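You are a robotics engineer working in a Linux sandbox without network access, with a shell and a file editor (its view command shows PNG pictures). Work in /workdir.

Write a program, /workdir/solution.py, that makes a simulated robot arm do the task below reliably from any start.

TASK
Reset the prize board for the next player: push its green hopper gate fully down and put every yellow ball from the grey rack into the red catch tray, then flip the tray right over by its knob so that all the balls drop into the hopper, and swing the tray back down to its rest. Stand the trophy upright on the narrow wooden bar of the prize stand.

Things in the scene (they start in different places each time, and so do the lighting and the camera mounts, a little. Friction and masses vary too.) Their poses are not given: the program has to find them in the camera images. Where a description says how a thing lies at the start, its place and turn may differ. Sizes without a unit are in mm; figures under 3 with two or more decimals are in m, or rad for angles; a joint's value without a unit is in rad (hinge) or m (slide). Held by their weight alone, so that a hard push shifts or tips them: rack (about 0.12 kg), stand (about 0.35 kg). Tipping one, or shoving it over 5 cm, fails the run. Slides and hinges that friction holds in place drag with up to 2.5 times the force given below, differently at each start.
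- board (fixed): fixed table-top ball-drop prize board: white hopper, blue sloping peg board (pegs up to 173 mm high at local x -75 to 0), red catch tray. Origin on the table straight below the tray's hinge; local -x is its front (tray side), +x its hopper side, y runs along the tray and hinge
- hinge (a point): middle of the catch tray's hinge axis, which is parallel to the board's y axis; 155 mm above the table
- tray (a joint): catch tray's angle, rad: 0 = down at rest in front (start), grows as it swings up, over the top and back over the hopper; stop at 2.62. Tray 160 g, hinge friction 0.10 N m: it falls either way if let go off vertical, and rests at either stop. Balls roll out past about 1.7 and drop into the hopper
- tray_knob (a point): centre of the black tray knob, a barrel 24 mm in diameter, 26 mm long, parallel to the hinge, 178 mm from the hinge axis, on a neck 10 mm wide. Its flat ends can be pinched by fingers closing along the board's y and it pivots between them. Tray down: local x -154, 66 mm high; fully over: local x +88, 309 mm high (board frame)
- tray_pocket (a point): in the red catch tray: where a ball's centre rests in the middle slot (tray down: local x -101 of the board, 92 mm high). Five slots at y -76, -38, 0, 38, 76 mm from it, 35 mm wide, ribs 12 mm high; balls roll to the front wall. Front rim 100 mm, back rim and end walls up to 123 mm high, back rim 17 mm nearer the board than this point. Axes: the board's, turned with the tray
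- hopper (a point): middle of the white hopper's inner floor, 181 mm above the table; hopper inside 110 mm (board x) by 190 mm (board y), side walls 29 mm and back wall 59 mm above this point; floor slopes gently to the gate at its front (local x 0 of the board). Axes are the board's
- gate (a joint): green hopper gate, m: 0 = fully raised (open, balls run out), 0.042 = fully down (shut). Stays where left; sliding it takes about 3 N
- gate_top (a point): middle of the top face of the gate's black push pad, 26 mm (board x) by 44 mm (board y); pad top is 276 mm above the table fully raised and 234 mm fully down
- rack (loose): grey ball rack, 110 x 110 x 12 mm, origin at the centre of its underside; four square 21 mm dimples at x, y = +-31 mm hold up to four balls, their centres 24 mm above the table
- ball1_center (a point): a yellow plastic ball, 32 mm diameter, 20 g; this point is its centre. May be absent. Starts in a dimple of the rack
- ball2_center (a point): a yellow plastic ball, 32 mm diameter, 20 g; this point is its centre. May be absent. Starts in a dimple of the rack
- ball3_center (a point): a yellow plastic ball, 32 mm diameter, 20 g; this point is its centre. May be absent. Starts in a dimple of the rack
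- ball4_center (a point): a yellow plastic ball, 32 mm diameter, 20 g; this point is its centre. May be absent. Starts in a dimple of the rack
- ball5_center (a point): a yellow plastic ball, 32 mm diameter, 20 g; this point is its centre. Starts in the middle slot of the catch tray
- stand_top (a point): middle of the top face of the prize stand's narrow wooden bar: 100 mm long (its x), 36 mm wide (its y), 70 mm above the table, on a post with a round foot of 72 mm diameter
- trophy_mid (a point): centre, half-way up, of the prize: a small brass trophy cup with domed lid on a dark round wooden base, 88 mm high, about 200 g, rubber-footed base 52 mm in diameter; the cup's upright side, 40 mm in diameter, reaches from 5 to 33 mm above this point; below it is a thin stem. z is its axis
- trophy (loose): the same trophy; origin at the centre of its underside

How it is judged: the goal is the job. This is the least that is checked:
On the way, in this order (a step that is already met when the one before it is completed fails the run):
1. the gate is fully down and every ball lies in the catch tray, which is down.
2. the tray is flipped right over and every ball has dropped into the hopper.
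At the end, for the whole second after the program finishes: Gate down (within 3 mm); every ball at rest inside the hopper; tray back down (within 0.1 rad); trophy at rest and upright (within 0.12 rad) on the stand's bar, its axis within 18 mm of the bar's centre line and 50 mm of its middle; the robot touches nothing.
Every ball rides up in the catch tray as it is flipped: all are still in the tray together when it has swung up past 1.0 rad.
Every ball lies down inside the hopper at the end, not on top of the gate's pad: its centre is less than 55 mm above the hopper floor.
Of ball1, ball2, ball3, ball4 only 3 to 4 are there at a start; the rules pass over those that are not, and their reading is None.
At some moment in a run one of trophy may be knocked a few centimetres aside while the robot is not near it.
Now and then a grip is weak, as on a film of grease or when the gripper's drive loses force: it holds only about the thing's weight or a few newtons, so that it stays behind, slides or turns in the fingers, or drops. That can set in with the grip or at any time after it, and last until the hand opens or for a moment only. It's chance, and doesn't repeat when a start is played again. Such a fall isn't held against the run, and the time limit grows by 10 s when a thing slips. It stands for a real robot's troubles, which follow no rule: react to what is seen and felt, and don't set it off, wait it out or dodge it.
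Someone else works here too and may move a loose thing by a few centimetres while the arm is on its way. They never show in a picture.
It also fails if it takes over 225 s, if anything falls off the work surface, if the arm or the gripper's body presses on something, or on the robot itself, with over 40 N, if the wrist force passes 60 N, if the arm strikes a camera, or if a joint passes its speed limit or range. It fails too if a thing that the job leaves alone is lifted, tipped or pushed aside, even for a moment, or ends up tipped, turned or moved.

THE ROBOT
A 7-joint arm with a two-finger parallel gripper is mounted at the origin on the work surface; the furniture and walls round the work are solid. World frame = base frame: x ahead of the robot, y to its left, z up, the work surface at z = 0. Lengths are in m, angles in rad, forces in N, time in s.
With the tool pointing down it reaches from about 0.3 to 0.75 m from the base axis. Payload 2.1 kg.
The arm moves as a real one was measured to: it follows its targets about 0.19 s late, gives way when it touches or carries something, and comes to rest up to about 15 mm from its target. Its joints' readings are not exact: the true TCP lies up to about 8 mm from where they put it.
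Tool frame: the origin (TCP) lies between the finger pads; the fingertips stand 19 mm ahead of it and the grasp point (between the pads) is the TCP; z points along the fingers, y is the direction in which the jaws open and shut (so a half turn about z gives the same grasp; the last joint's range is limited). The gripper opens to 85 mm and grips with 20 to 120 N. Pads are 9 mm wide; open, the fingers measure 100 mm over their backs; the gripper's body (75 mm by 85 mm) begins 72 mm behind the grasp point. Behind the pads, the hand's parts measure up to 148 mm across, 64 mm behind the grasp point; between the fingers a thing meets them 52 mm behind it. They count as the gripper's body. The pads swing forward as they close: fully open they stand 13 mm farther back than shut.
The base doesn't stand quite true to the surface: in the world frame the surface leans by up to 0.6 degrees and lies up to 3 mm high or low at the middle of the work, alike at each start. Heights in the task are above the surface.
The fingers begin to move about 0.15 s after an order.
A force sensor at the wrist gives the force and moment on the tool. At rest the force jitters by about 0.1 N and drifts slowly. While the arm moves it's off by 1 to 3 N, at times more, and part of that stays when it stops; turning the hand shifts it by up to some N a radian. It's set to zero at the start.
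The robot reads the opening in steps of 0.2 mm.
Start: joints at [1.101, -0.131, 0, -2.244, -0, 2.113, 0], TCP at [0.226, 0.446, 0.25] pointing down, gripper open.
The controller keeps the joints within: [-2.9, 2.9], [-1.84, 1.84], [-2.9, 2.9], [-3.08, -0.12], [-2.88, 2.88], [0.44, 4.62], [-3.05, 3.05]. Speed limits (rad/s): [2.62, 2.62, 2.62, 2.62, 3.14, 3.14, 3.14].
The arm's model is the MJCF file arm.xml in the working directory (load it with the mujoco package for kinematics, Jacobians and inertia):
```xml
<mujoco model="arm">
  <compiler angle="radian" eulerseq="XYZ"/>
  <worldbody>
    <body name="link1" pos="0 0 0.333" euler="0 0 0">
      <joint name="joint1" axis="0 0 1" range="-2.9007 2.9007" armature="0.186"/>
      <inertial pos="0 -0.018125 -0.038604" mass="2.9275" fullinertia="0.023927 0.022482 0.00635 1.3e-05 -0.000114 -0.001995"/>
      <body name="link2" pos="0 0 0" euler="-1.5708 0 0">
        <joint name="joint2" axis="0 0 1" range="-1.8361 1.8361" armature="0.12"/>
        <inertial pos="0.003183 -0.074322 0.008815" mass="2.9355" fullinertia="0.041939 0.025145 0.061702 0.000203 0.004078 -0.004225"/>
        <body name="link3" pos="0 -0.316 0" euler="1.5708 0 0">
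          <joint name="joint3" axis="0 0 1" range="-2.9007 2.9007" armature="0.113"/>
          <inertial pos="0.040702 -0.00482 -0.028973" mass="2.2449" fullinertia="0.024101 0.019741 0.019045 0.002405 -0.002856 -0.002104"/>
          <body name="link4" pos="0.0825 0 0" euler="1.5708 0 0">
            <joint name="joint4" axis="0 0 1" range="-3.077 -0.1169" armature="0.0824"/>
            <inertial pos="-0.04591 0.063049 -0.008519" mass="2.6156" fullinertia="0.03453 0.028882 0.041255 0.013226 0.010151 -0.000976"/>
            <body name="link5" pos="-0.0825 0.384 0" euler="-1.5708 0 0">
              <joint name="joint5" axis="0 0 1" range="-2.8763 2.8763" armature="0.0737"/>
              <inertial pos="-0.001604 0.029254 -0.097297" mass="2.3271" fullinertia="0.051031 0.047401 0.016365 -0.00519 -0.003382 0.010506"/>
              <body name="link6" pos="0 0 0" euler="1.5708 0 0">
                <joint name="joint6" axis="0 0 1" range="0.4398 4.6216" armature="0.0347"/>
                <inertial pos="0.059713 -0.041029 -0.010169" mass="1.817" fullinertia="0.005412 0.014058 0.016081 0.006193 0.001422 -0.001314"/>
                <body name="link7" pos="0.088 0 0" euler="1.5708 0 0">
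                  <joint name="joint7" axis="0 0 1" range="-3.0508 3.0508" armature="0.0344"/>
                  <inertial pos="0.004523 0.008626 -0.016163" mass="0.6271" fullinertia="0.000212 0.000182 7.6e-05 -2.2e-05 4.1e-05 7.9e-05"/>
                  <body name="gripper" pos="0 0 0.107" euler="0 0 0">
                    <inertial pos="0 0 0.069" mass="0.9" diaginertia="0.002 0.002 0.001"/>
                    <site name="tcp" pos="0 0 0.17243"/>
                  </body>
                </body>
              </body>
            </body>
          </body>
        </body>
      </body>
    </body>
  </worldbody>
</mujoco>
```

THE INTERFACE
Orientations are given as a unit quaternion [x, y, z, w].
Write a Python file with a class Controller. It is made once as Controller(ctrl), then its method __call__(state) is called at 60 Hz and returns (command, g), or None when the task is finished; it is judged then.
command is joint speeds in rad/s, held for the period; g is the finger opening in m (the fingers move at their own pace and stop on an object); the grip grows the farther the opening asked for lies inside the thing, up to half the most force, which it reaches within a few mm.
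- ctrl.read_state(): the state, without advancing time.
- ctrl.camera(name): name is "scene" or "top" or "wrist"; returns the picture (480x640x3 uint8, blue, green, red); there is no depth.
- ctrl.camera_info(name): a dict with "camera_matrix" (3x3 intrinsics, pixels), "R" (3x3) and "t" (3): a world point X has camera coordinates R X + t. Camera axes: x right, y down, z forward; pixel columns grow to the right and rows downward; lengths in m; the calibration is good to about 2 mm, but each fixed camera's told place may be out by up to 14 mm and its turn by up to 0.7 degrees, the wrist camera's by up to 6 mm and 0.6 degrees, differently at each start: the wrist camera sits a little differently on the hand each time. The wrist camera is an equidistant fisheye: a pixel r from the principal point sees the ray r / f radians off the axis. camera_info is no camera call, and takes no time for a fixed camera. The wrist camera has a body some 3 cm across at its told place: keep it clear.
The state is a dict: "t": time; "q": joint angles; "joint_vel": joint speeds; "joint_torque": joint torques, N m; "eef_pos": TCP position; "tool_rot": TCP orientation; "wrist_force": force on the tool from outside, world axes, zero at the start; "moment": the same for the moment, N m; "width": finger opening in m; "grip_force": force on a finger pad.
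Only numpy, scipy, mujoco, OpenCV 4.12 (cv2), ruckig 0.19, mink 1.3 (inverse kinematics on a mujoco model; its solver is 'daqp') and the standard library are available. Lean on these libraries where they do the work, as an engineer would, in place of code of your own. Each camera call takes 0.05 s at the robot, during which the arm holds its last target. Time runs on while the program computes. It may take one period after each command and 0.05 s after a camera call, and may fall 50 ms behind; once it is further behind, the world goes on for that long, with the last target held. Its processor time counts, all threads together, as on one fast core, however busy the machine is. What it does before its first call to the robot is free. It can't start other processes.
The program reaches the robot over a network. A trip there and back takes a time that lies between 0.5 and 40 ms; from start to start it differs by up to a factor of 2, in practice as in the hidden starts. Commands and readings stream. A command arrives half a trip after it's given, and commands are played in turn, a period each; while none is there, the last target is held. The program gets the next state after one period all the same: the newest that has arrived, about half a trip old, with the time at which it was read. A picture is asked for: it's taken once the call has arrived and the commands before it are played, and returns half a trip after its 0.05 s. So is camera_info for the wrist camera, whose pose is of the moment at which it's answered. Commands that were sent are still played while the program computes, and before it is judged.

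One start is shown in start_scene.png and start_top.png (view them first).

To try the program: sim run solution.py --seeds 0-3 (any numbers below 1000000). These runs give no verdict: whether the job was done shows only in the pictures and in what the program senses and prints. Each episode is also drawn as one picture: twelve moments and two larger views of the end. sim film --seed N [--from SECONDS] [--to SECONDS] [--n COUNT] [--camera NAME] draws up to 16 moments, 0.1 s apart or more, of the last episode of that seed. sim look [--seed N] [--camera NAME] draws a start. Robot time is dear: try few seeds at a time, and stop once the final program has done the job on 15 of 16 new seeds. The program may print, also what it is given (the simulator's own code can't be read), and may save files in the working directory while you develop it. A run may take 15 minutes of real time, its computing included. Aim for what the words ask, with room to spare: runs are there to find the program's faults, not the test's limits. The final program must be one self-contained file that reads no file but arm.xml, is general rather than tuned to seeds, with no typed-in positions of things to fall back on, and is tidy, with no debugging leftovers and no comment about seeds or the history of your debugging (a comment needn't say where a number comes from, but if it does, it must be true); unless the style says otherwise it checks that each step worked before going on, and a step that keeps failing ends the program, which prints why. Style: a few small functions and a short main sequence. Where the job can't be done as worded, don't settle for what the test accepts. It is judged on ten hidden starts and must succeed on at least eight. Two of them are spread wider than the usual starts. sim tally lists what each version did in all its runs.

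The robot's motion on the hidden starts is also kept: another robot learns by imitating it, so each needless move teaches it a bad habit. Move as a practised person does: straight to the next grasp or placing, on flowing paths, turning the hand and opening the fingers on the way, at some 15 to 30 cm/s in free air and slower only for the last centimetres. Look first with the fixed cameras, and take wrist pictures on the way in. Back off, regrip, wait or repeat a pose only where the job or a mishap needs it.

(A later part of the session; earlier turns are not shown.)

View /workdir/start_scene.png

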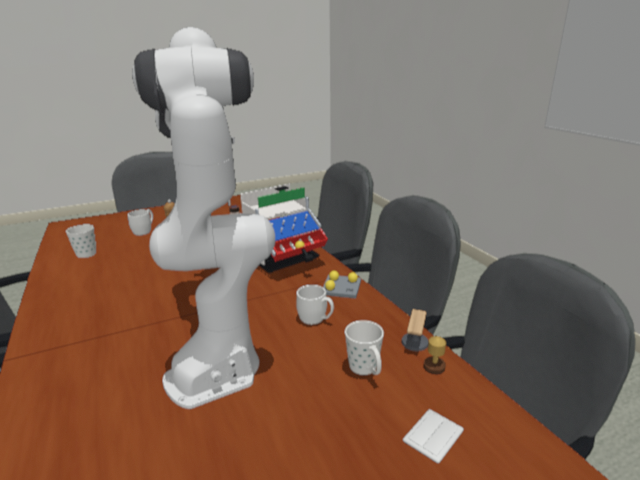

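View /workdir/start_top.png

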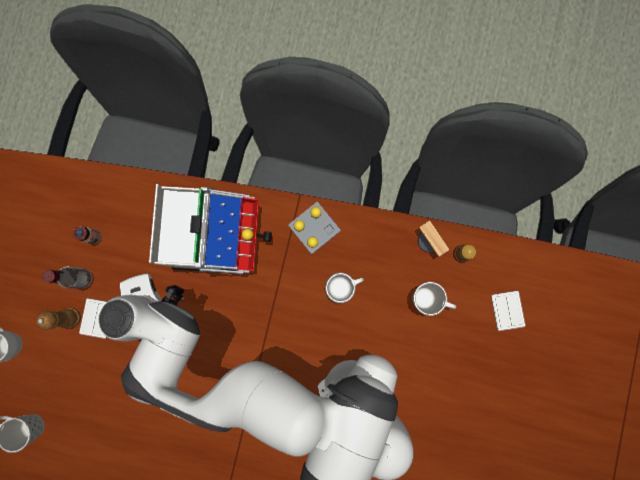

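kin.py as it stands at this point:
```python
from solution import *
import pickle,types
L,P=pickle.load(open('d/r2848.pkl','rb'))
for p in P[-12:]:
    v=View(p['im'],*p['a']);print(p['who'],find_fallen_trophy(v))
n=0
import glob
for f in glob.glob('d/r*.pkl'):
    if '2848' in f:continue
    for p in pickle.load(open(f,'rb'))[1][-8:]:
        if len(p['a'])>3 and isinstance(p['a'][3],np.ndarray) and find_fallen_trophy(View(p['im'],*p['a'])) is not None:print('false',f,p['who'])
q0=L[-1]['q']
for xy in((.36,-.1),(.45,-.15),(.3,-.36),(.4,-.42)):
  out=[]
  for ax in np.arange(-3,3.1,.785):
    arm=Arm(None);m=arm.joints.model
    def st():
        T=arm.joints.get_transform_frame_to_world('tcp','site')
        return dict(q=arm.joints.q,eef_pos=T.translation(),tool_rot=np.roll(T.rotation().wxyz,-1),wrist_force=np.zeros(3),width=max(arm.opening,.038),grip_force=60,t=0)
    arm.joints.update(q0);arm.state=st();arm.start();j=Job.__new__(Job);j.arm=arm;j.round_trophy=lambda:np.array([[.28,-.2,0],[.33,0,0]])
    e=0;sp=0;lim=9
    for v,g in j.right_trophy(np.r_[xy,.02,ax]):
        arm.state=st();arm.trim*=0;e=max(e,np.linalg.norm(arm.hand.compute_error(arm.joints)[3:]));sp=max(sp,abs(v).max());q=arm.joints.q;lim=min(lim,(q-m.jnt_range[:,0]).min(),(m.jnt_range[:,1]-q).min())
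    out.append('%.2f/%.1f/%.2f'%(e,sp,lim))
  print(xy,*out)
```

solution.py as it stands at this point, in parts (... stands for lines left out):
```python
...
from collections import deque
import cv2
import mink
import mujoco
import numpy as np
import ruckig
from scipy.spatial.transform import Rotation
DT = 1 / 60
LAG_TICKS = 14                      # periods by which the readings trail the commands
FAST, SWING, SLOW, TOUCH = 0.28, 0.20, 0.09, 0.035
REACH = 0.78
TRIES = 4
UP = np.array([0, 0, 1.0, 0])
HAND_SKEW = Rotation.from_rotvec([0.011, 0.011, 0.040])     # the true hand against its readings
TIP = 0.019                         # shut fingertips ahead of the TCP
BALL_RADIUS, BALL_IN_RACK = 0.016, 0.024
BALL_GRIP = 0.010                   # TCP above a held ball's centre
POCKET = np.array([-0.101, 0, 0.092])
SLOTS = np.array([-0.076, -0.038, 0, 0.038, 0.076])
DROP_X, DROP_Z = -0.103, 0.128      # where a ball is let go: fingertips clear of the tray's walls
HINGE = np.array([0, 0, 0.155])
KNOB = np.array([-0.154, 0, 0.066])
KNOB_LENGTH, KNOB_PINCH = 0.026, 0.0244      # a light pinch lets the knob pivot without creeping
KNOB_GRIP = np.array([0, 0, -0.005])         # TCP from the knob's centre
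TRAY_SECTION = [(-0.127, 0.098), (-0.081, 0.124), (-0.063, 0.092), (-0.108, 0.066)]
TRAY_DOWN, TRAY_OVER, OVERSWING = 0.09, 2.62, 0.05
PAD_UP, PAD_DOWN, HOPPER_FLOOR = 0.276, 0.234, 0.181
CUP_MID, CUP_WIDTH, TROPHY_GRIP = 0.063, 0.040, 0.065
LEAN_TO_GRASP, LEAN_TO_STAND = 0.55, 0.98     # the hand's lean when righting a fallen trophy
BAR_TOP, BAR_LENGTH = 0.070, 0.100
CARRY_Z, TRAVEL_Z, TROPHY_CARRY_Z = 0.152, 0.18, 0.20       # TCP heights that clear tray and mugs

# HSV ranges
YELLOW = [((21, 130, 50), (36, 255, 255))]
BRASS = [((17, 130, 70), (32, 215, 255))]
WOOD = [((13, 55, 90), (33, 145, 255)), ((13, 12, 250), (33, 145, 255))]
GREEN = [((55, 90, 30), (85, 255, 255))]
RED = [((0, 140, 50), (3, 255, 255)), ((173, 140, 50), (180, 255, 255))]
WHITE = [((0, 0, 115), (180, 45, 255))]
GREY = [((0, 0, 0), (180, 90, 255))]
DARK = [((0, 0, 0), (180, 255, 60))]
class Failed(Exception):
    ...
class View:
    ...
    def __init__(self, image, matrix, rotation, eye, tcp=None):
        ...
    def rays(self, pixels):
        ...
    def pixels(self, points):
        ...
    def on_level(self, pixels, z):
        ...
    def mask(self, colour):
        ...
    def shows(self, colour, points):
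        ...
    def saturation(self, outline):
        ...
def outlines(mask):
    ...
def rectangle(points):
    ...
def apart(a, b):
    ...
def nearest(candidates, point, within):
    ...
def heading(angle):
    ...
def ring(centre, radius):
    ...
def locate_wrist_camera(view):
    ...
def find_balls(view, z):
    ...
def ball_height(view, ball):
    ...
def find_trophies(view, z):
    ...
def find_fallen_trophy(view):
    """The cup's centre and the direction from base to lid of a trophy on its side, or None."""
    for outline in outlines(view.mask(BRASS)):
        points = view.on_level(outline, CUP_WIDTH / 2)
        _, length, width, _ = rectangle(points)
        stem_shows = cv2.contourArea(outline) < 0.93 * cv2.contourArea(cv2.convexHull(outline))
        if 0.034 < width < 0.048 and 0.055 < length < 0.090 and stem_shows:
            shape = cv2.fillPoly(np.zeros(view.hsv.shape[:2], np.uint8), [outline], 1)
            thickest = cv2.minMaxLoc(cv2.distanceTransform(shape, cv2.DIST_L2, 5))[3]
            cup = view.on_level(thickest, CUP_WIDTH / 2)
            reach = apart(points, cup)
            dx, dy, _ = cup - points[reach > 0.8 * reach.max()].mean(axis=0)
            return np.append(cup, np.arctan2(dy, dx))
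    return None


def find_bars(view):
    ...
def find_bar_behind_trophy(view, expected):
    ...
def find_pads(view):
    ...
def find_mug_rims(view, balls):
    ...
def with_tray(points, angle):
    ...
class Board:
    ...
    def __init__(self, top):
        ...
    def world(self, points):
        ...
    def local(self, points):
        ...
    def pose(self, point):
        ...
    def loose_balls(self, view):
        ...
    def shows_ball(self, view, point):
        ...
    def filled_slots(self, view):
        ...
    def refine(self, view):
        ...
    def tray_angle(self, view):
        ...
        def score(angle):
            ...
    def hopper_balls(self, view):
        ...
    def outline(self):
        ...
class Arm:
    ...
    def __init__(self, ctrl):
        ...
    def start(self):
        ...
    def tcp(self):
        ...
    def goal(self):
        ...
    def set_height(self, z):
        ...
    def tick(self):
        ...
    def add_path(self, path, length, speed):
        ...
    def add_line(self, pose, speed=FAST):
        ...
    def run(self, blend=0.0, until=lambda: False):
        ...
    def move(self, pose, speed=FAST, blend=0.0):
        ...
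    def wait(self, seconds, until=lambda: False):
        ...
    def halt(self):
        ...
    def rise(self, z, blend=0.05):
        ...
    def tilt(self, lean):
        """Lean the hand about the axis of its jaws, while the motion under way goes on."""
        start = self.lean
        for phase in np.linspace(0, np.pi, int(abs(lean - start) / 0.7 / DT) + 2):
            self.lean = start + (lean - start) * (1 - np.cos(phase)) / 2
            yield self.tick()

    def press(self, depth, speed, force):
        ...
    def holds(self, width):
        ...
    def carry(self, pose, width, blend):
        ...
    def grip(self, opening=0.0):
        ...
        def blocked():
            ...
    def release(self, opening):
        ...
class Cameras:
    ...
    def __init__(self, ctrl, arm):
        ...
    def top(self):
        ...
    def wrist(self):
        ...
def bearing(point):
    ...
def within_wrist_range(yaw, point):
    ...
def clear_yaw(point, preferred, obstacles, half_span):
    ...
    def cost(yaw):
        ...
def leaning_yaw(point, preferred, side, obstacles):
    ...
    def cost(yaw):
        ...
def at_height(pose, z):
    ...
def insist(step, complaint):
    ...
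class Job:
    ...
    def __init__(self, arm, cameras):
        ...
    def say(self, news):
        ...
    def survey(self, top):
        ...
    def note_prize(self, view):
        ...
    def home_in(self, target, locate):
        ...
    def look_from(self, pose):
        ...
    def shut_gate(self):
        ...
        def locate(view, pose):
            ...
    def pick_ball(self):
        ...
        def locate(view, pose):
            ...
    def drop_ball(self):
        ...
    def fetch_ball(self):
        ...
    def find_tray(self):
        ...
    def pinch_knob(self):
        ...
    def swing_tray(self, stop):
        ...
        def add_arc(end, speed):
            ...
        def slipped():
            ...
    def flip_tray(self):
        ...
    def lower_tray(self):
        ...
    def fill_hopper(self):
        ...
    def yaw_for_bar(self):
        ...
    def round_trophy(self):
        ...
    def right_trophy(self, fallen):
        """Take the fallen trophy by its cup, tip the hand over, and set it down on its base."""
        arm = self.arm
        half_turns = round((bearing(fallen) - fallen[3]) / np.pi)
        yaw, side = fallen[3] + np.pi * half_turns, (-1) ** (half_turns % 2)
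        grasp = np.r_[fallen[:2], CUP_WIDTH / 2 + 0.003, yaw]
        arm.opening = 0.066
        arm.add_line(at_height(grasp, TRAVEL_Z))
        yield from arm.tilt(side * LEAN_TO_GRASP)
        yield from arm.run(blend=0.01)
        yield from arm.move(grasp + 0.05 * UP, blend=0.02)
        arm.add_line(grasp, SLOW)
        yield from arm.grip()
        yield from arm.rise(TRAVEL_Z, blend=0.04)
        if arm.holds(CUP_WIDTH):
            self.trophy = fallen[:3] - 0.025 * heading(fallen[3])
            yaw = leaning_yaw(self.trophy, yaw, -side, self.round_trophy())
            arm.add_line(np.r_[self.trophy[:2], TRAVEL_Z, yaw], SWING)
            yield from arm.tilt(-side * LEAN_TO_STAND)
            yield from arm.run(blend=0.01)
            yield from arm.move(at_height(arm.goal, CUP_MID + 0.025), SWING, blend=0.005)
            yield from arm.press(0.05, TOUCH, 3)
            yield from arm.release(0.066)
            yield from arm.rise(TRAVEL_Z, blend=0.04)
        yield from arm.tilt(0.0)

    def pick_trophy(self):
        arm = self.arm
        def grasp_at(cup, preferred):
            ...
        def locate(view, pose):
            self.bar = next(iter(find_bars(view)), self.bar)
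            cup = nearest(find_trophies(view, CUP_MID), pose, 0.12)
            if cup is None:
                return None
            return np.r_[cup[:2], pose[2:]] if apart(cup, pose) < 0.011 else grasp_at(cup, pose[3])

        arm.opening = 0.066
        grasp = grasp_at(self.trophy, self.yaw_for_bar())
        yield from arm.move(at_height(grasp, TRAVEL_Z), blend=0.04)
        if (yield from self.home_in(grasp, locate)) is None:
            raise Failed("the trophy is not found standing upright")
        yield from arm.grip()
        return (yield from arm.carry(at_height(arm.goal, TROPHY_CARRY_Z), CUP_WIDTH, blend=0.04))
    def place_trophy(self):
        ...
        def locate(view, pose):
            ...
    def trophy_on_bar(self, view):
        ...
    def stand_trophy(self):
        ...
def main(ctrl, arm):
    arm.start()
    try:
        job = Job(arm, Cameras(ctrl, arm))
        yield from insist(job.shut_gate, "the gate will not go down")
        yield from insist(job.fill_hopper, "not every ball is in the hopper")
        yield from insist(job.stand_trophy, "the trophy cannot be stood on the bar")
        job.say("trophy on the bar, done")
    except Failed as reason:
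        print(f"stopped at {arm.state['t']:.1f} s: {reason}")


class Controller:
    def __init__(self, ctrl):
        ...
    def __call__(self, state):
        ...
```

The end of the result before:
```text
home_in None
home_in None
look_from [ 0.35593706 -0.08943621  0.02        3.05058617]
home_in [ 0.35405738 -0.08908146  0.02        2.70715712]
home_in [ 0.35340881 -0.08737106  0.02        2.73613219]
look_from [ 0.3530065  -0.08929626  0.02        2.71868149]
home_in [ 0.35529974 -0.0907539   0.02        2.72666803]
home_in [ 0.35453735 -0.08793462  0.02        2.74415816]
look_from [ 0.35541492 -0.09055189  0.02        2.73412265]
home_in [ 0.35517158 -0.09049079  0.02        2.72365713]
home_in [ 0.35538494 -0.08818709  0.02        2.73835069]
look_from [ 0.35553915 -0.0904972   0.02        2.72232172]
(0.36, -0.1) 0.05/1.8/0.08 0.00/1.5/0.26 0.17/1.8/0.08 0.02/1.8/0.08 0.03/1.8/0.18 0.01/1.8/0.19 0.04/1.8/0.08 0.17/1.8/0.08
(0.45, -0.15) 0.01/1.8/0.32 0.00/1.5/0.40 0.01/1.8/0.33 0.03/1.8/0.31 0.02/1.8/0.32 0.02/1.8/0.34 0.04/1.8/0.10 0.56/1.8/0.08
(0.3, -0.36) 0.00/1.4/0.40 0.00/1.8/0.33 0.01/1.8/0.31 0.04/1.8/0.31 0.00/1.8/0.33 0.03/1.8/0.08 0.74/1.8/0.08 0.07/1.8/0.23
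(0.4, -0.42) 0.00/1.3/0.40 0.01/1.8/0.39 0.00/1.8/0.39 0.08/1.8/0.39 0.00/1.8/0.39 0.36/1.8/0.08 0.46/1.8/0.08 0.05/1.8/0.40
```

```bash
cd /workdir; python - <<'E'
s=open('solution.py').read()
def rep(a,b):
    global s
    assert s.count(a)==1,a
    s=s.replace(a,b)
rep('reach > 0.8 * reach.max()','reach > reach.max() - 0.005')
rep('''            yield from arm.tilt(-side * LEAN_TO_STAND)
            yield from arm.run(blend=0.01)
''','''            yield from arm.tilt(0.0)
            yield from arm.run(blend=0.05)
            yield from arm.tilt(-side * LEAN_TO_STAND)
''')
rep('''        arm.add_line(at_height(grasp, TRAVEL_Z))
        yield from arm.tilt(side * LEAN_TO_GRASP)
        yield from arm.run(blend=0.01)
''','''        yield from arm.move(at_height(grasp, TRAVEL_Z), SWING, blend=0.08)
        yield from arm.tilt(side * LEAN_TO_GRASP)
''')
rep('''            yield from arm.rise(TRAVEL_Z, blend=0.04)
        yield from arm.tilt(0.0)''','''            yield from arm.rise(TRAVEL_Z, blend=0.04)
        yield from arm.tilt(0.0)''')
rep('abs(lean - start) / 0.7 / DT','abs(lean - start) / 0.6 / DT')
open('solution.py','w').write(s)
k=open('kin.py').read()
k=k.replace("lim=min(lim,(q-m.jnt_range[:,0]).min(),(m.jnt_range[:,1]-q).min())","lim=np.minimum(lim,np.minimum(q-m.jnt_range[:,0],m.jnt_range[:,1]-q))").replace("%.2f'%(e,sp,lim)","%.2f j%d'%(e,sp,lim.min(),lim.argmin()+1)")
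open('kin.py','w').write(k)
E
python kin.py
```

```text
home_in None
home_in None
look_from [ 0.35593706 -0.08943621  0.02        2.71421286]
home_in [ 0.35405738 -0.08908146  0.02        2.71213447]
home_in [ 0.35340881 -0.08737106  0.02        2.73622239]
look_from [ 0.3530065  -0.08929626  0.02        2.72045161]
home_in [ 0.35529974 -0.0907539   0.02        2.72804586]
home_in [ 0.35453735 -0.08793462  0.02        2.74642194]
look_from [ 0.35541492 -0.09055189  0.02        2.72922052]
home_in [ 0.35517158 -0.09049079  0.02        2.73132512]
home_in [ 0.35538494 -0.08818709  0.02        2.74491691]
look_from [ 0.35553915 -0.0904972   0.02        2.72623011]
(0.36, -0.1) 0.07/1.8/0.08 j4 0.00/1.7/0.27 j4 0.00/1.2/0.21 j7 0.00/1.2/0.18 j7 0.00/1.6/0.18 j7 0.00/1.8/0.19 j7 0.00/1.8/0.22 j4 0.41/1.8/0.08 j6
(0.45, -0.15) 0.01/1.8/0.32 j4 0.00/1.3/0.40 j4 0.00/1.3/0.33 j7 0.00/1.5/0.31 j7 0.00/1.6/0.32 j7 0.00/1.4/0.34 j7 0.00/1.8/0.40 j4 0.12/1.8/0.26 j4
(0.3, -0.36) 0.00/1.5/0.40 j4 0.00/1.2/0.33 j7 0.00/1.6/0.31 j7 0.00/1.5/0.31 j7 0.00/1.6/0.33 j7 0.00/1.7/0.40 j4 0.01/1.8/0.30 j4 0.15/1.8/0.24 j4
(0.4, -0.42) 0.00/1.6/0.40 j4 0.00/1.1/0.40 j4 0.00/1.6/0.40 j4 0.00/1.5/0.40 j4 0.00/1.6/0.40 j4 0.00/1.6/0.40 j4 0.00/1.8/0.40 j4 0.08/1.8/0.40 j4
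```

```bash
cd /workdir; python - <<'E'
s=open('solution.py').read()
def rep(a,b):
    global s
    assert s.count(a)==1,a
    s=s.replace(a,b)
rep("LEAN_TO_GRASP, LEAN_TO_STAND = 0.55, 0.98     # the hand's lean when righting a fallen trophy\n","")
rep('''        arm.opening = 0.066
        yield from arm.move(at_height(grasp, TRAVEL_Z), SWING''','''        toward_base = max(0.0, -np.cos(fallen[3] - bearing(fallen)))      # little room to lean that way
        lean_to_grasp, lean_to_stand = 0.55 - 0.35 * toward_base, 0.98 + 0.17 * toward_base
        arm.opening = 0.066
        yield from arm.move(at_height(grasp, TRAVEL_Z), SWING''')
s=s.replace('LEAN_TO_GRASP','lean_to_grasp').replace('LEAN_TO_STAND','lean_to_stand')
open('solution.py','w').write(s)
E
python kin.py | tail -4
cat > exp.py <<'E'
def main(ctrl, arm):
    arm.start()
    try:
        job = Job(arm, Cameras(ctrl, arm))
        yield from insist(job.shut_gate, "gate")
        yield from insist(job.stand_trophy, "the trophy cannot be stood on the bar")
        job.say("trophy on the bar, done")
    except Failed as reason:
        print(f"stopped at {arm.state['t']:.1f} s: {reason}")
E
(cat solution.py exp.py tail.py fault.py; echo "FAULTS=['g==0 and w>.034 and z>.135']") > f2.py;  sim run f2.py --seeds 12-14
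```

```text
(0.36, -0.1) 0.01/1.8/0.11 j4 0.00/1.8/0.25 j4 0.00/1.2/0.21 j7 0.00/1.2/0.18 j7 0.00/1.6/0.18 j7 0.00/1.8/0.19 j7 0.00/1.8/0.22 j4 0.02/1.8/0.10 j4
(0.45, -0.15) 0.00/1.3/0.40 j4 0.00/1.4/0.40 j4 0.00/1.3/0.33 j7 0.00/1.5/0.31 j7 0.00/1.6/0.32 j7 0.00/1.4/0.34 j7 0.01/1.8/0.40 j4 0.00/1.5/0.40 j4
(0.3, -0.36) 0.00/1.4/0.40 j4 0.00/1.2/0.33 j7 0.00/1.6/0.31 j7 0.00/1.5/0.31 j7 0.00/1.6/0.33 j7 0.00/1.8/0.40 j4 0.00/1.7/0.40 j4 0.00/1.6/0.40 j4
(0.4, -0.42) 0.00/1.6/0.40 j4 0.00/1.1/0.40 j4 0.00/1.6/0.40 j4 0.00/1.5/0.40 j4 0.00/1.6/0.40 j4 0.00/1.7/0.40 j4 0.31/1.8/0.08 j4 0.30/1.8/0.08 j4
seed 12: ran (12.87 s)
  peaks (forces smoothed over 0.04 s; joint_speed as a share of its limit): {'wrist_N': 16.03, 'joint_speed': 0.32}; upsets: ['trophy knocked at 11.2 s']
  printed:
       1.5 shut_gate h=71 [ 3.1 -9.8 -0. ]
    3.6 s: gate shut
       6.1 pick_trophy h=129 [ 1.2 -6.7  0. ]
       6.9 pick_trophy h=57 [0.9 2.  0. ]
       FAULT 8.7 g==0 and w>.034 and z>.135
    8.9 s: the trophy has slipped
       10.4 pick_trophy h=170 None
       11.2 pick_trophy h=56 None
    stopped at 11.6 s: the trophy is not found standing upright
    d/r2848.pkl table 3.8
seed 13: ran (13.42 s)
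  peaks (forces smoothed over 0.04 s; joint_speed as a share of its limit): {'wrist_N': 16.46, 'joint_speed': 0.31}; upsets: ['trophy was moved 32 mm at 6.0 s']
  printed:
       1.6 shut_gate h=71 [-8.3 -9.1 -0. ]
    3.7 s: gate shut
       6.4 pick_trophy h=126 [-17.2 -34.3   0. ]
       7.3 pick_trophy h=58 [0.1 0.7 0. ]
       FAULT 9.2 g==0 and w>.034 and z>.135
    9.5 s: the trophy has slipped
       11.0 pick_trophy h=165 None
       11.8 pick_trophy h=58 None
    stopped at 12.1 s: the trophy is not found standing upright
    d/r471.pkl table 3.8
seed 14: ran (13.22 s)
  peaks (forces smoothed over 0.04 s; joint_speed as a share of its limit): {'wrist_N': 16.47, 'joint_speed': 0.38}
  printed:
       1.7 shut_gate h=71 [  9.6 -13.7  -0. ]
    3.8 s: gate shut
       6.6 pick_trophy h=127 [-4.5 -1.6  0. ]
       7.3 pick_trophy h=59 [1.4 1.7 0. ]
       FAULT 9.2 g==0 and w>.034 and z>.135
    9.4 s: the trophy has slipped
       10.8 pick_trophy h=172 None
       11.6 pick_trophy h=55 None
    stopped at 11.9 s: the trophy is not found standing upright
    d/r5012.pkl table 4.0
seed 12 drawn, picture: /workdir/pics/film_49_12.png
seed 13 drawn, picture: /workdir/pics/film_49_13.png
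seed 14 drawn, picture: /workdir/pics/film_49_14.png
3 run
```

```bash
cd /workdir; python - <<'E'
import pickle,cv2,numpy as np
R=[]
for f in ('2848','471','5012'):
    L,P=pickle.load(open('d/r%s.pkl'%f,'rb'));R.append(np.hstack([p['im'] for p in P[-3:]]))
cv2.imwrite('pics/a.png',cv2.resize(np.vstack(R),None,fx=.8,fy=.8))
E
```

View /workdir/pics/a.png

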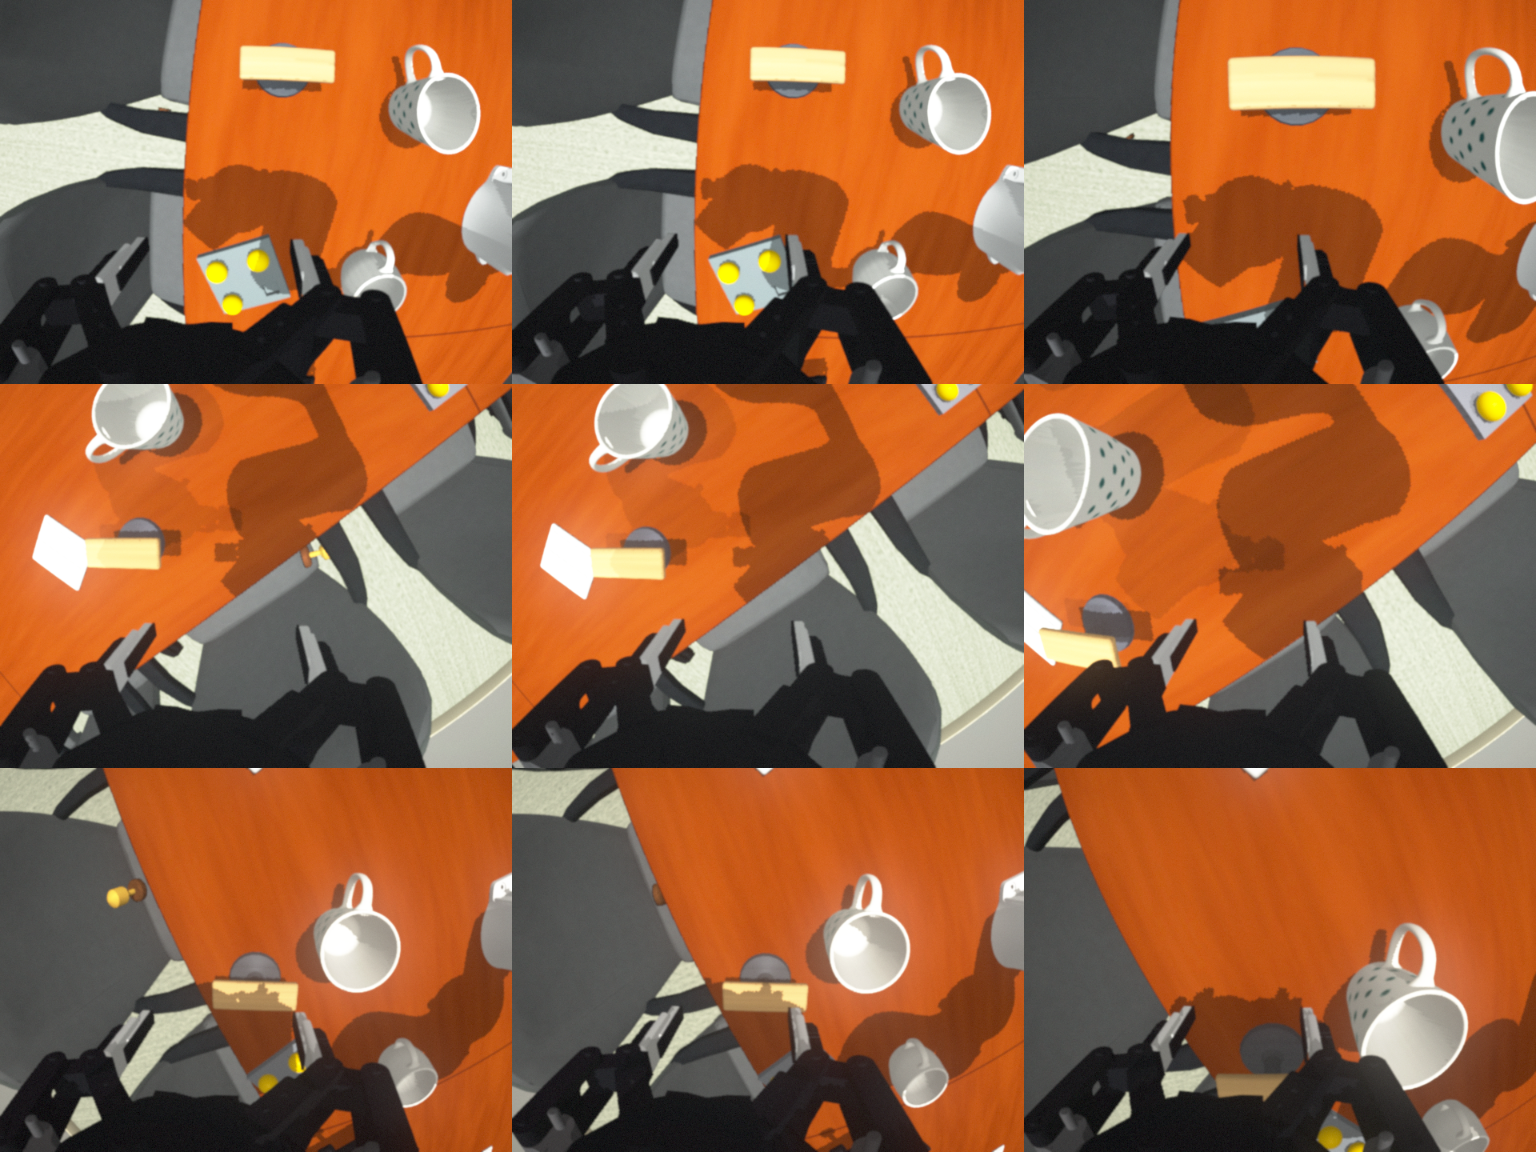

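```bash
cd /workdir; cat > exp2.py <<'E'
_pt=Job.pick_trophy
def _p(self):
    ok=yield from _pt(self)
    return ok
def topple(job,ang):
    arm=job.arm;job.note_prize(job.cameras.top());t=job.trophy;a=bearing(t)+ang;d=heading(a)
    yaw=a+np.pi*round((arm.goal[3]-1-a)/np.pi)
    yield from arm.move(np.r_[t[:2],.2,yaw]);yield from arm.wait(.4);job.note_prize(job.cameras.wrist());t=job.trophy
    arm.opening=.066;yield from arm.move(np.r_[t[:2],.065,yaw],.15);yield from arm.grip()
    yield from arm.move(np.r_[t[:2],.085,yaw],.1)
    yield from arm.tilt(.75*np.sign(d@heading(yaw)));yield from arm.move(np.r_[t[:2],.066,yaw],.1);yield from arm.wait(.3)
    yield from arm.release(.07);yield from arm.wait(.3);yield from arm.rise(.2,0);yield from arm.tilt(0);yield from arm.wait(1)
def main(ctrl, arm):
    arm.start()
    try:
        job = Job(arm, Cameras(ctrl, arm))
        yield from insist(job.shut_gate, "gate")
        yield from topple(job,ANG)
        job.say('toppled')
        yield from insist(job.stand_trophy, "the trophy cannot be stood on the bar")
        job.say("trophy on the bar, done")
    except Failed as reason:
        print(f"stopped at {arm.state['t']:.1f} s: {reason}")
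E
(cat solution.py exp2.py tail.py; echo "ANG=-2.0") > f2.py;  sim run f2.py --seeds 4; (cat solution.py exp2.py tail.py; echo "ANG=2.2") > f2.py;  sim run f2.py --seeds 12
```

```text
seed 4: ran (24.38 s, 0.05 s of it while the program computed)
  peaks (forces smoothed over 0.04 s; joint_speed as a share of its limit): {'wrist_N': 15.16, 'joint_speed': 0.51}
  printed:
       1.5 shut_gate h=71 [17.8 -2.  -0. ]
    3.6 s: gate shut
    15.7 s: toppled
       16.5 pick_trophy h=132 [55.7 12.4  0. ]
       17.5 pick_trophy h=51 [-0.6  2.4  0. ]
       20.0 place_trophy h=46 None
       20.2 place_trophy h=47 [ -0.6 -12.3   0. ]
       20.6 place_trophy h=36 [ -0.2 -12.7   0. ]
       21.0 place_trophy h=45 [-0.2  0.1  0. ]
    23.0 s: trophy on the bar, done
    d/r9238.pkl table 3.7
seed 4 drawn, picture: /workdir/pics/film_50_4.png
1 run
seed 12: ran (22.38 s)
  peaks (forces smoothed over 0.04 s; joint_speed as a share of its limit): {'wrist_N': 16.03, 'joint_speed': 0.58}; upsets: ['trophy knocked at 12.9 s']
  printed:
       1.5 shut_gate h=71 [ 3.1 -9.8 -0. ]
    3.6 s: gate shut
    15.2 s: toppled
       15.6 pick_trophy h=136 [ 34.2 -15.4   0. ]
       16.5 pick_trophy h=47 [2.4 2.  0. ]
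       18.7 place_trophy h=51 [-1.  -1.8  0. ]
       19.0 place_trophy h=45 [-0.8 -2.6  0. ]
    21.0 s: trophy on the bar, done
    d/r2848.pkl table 3.8
seed 12 drawn, picture: /workdir/pics/film_51_12.png
1 run
```

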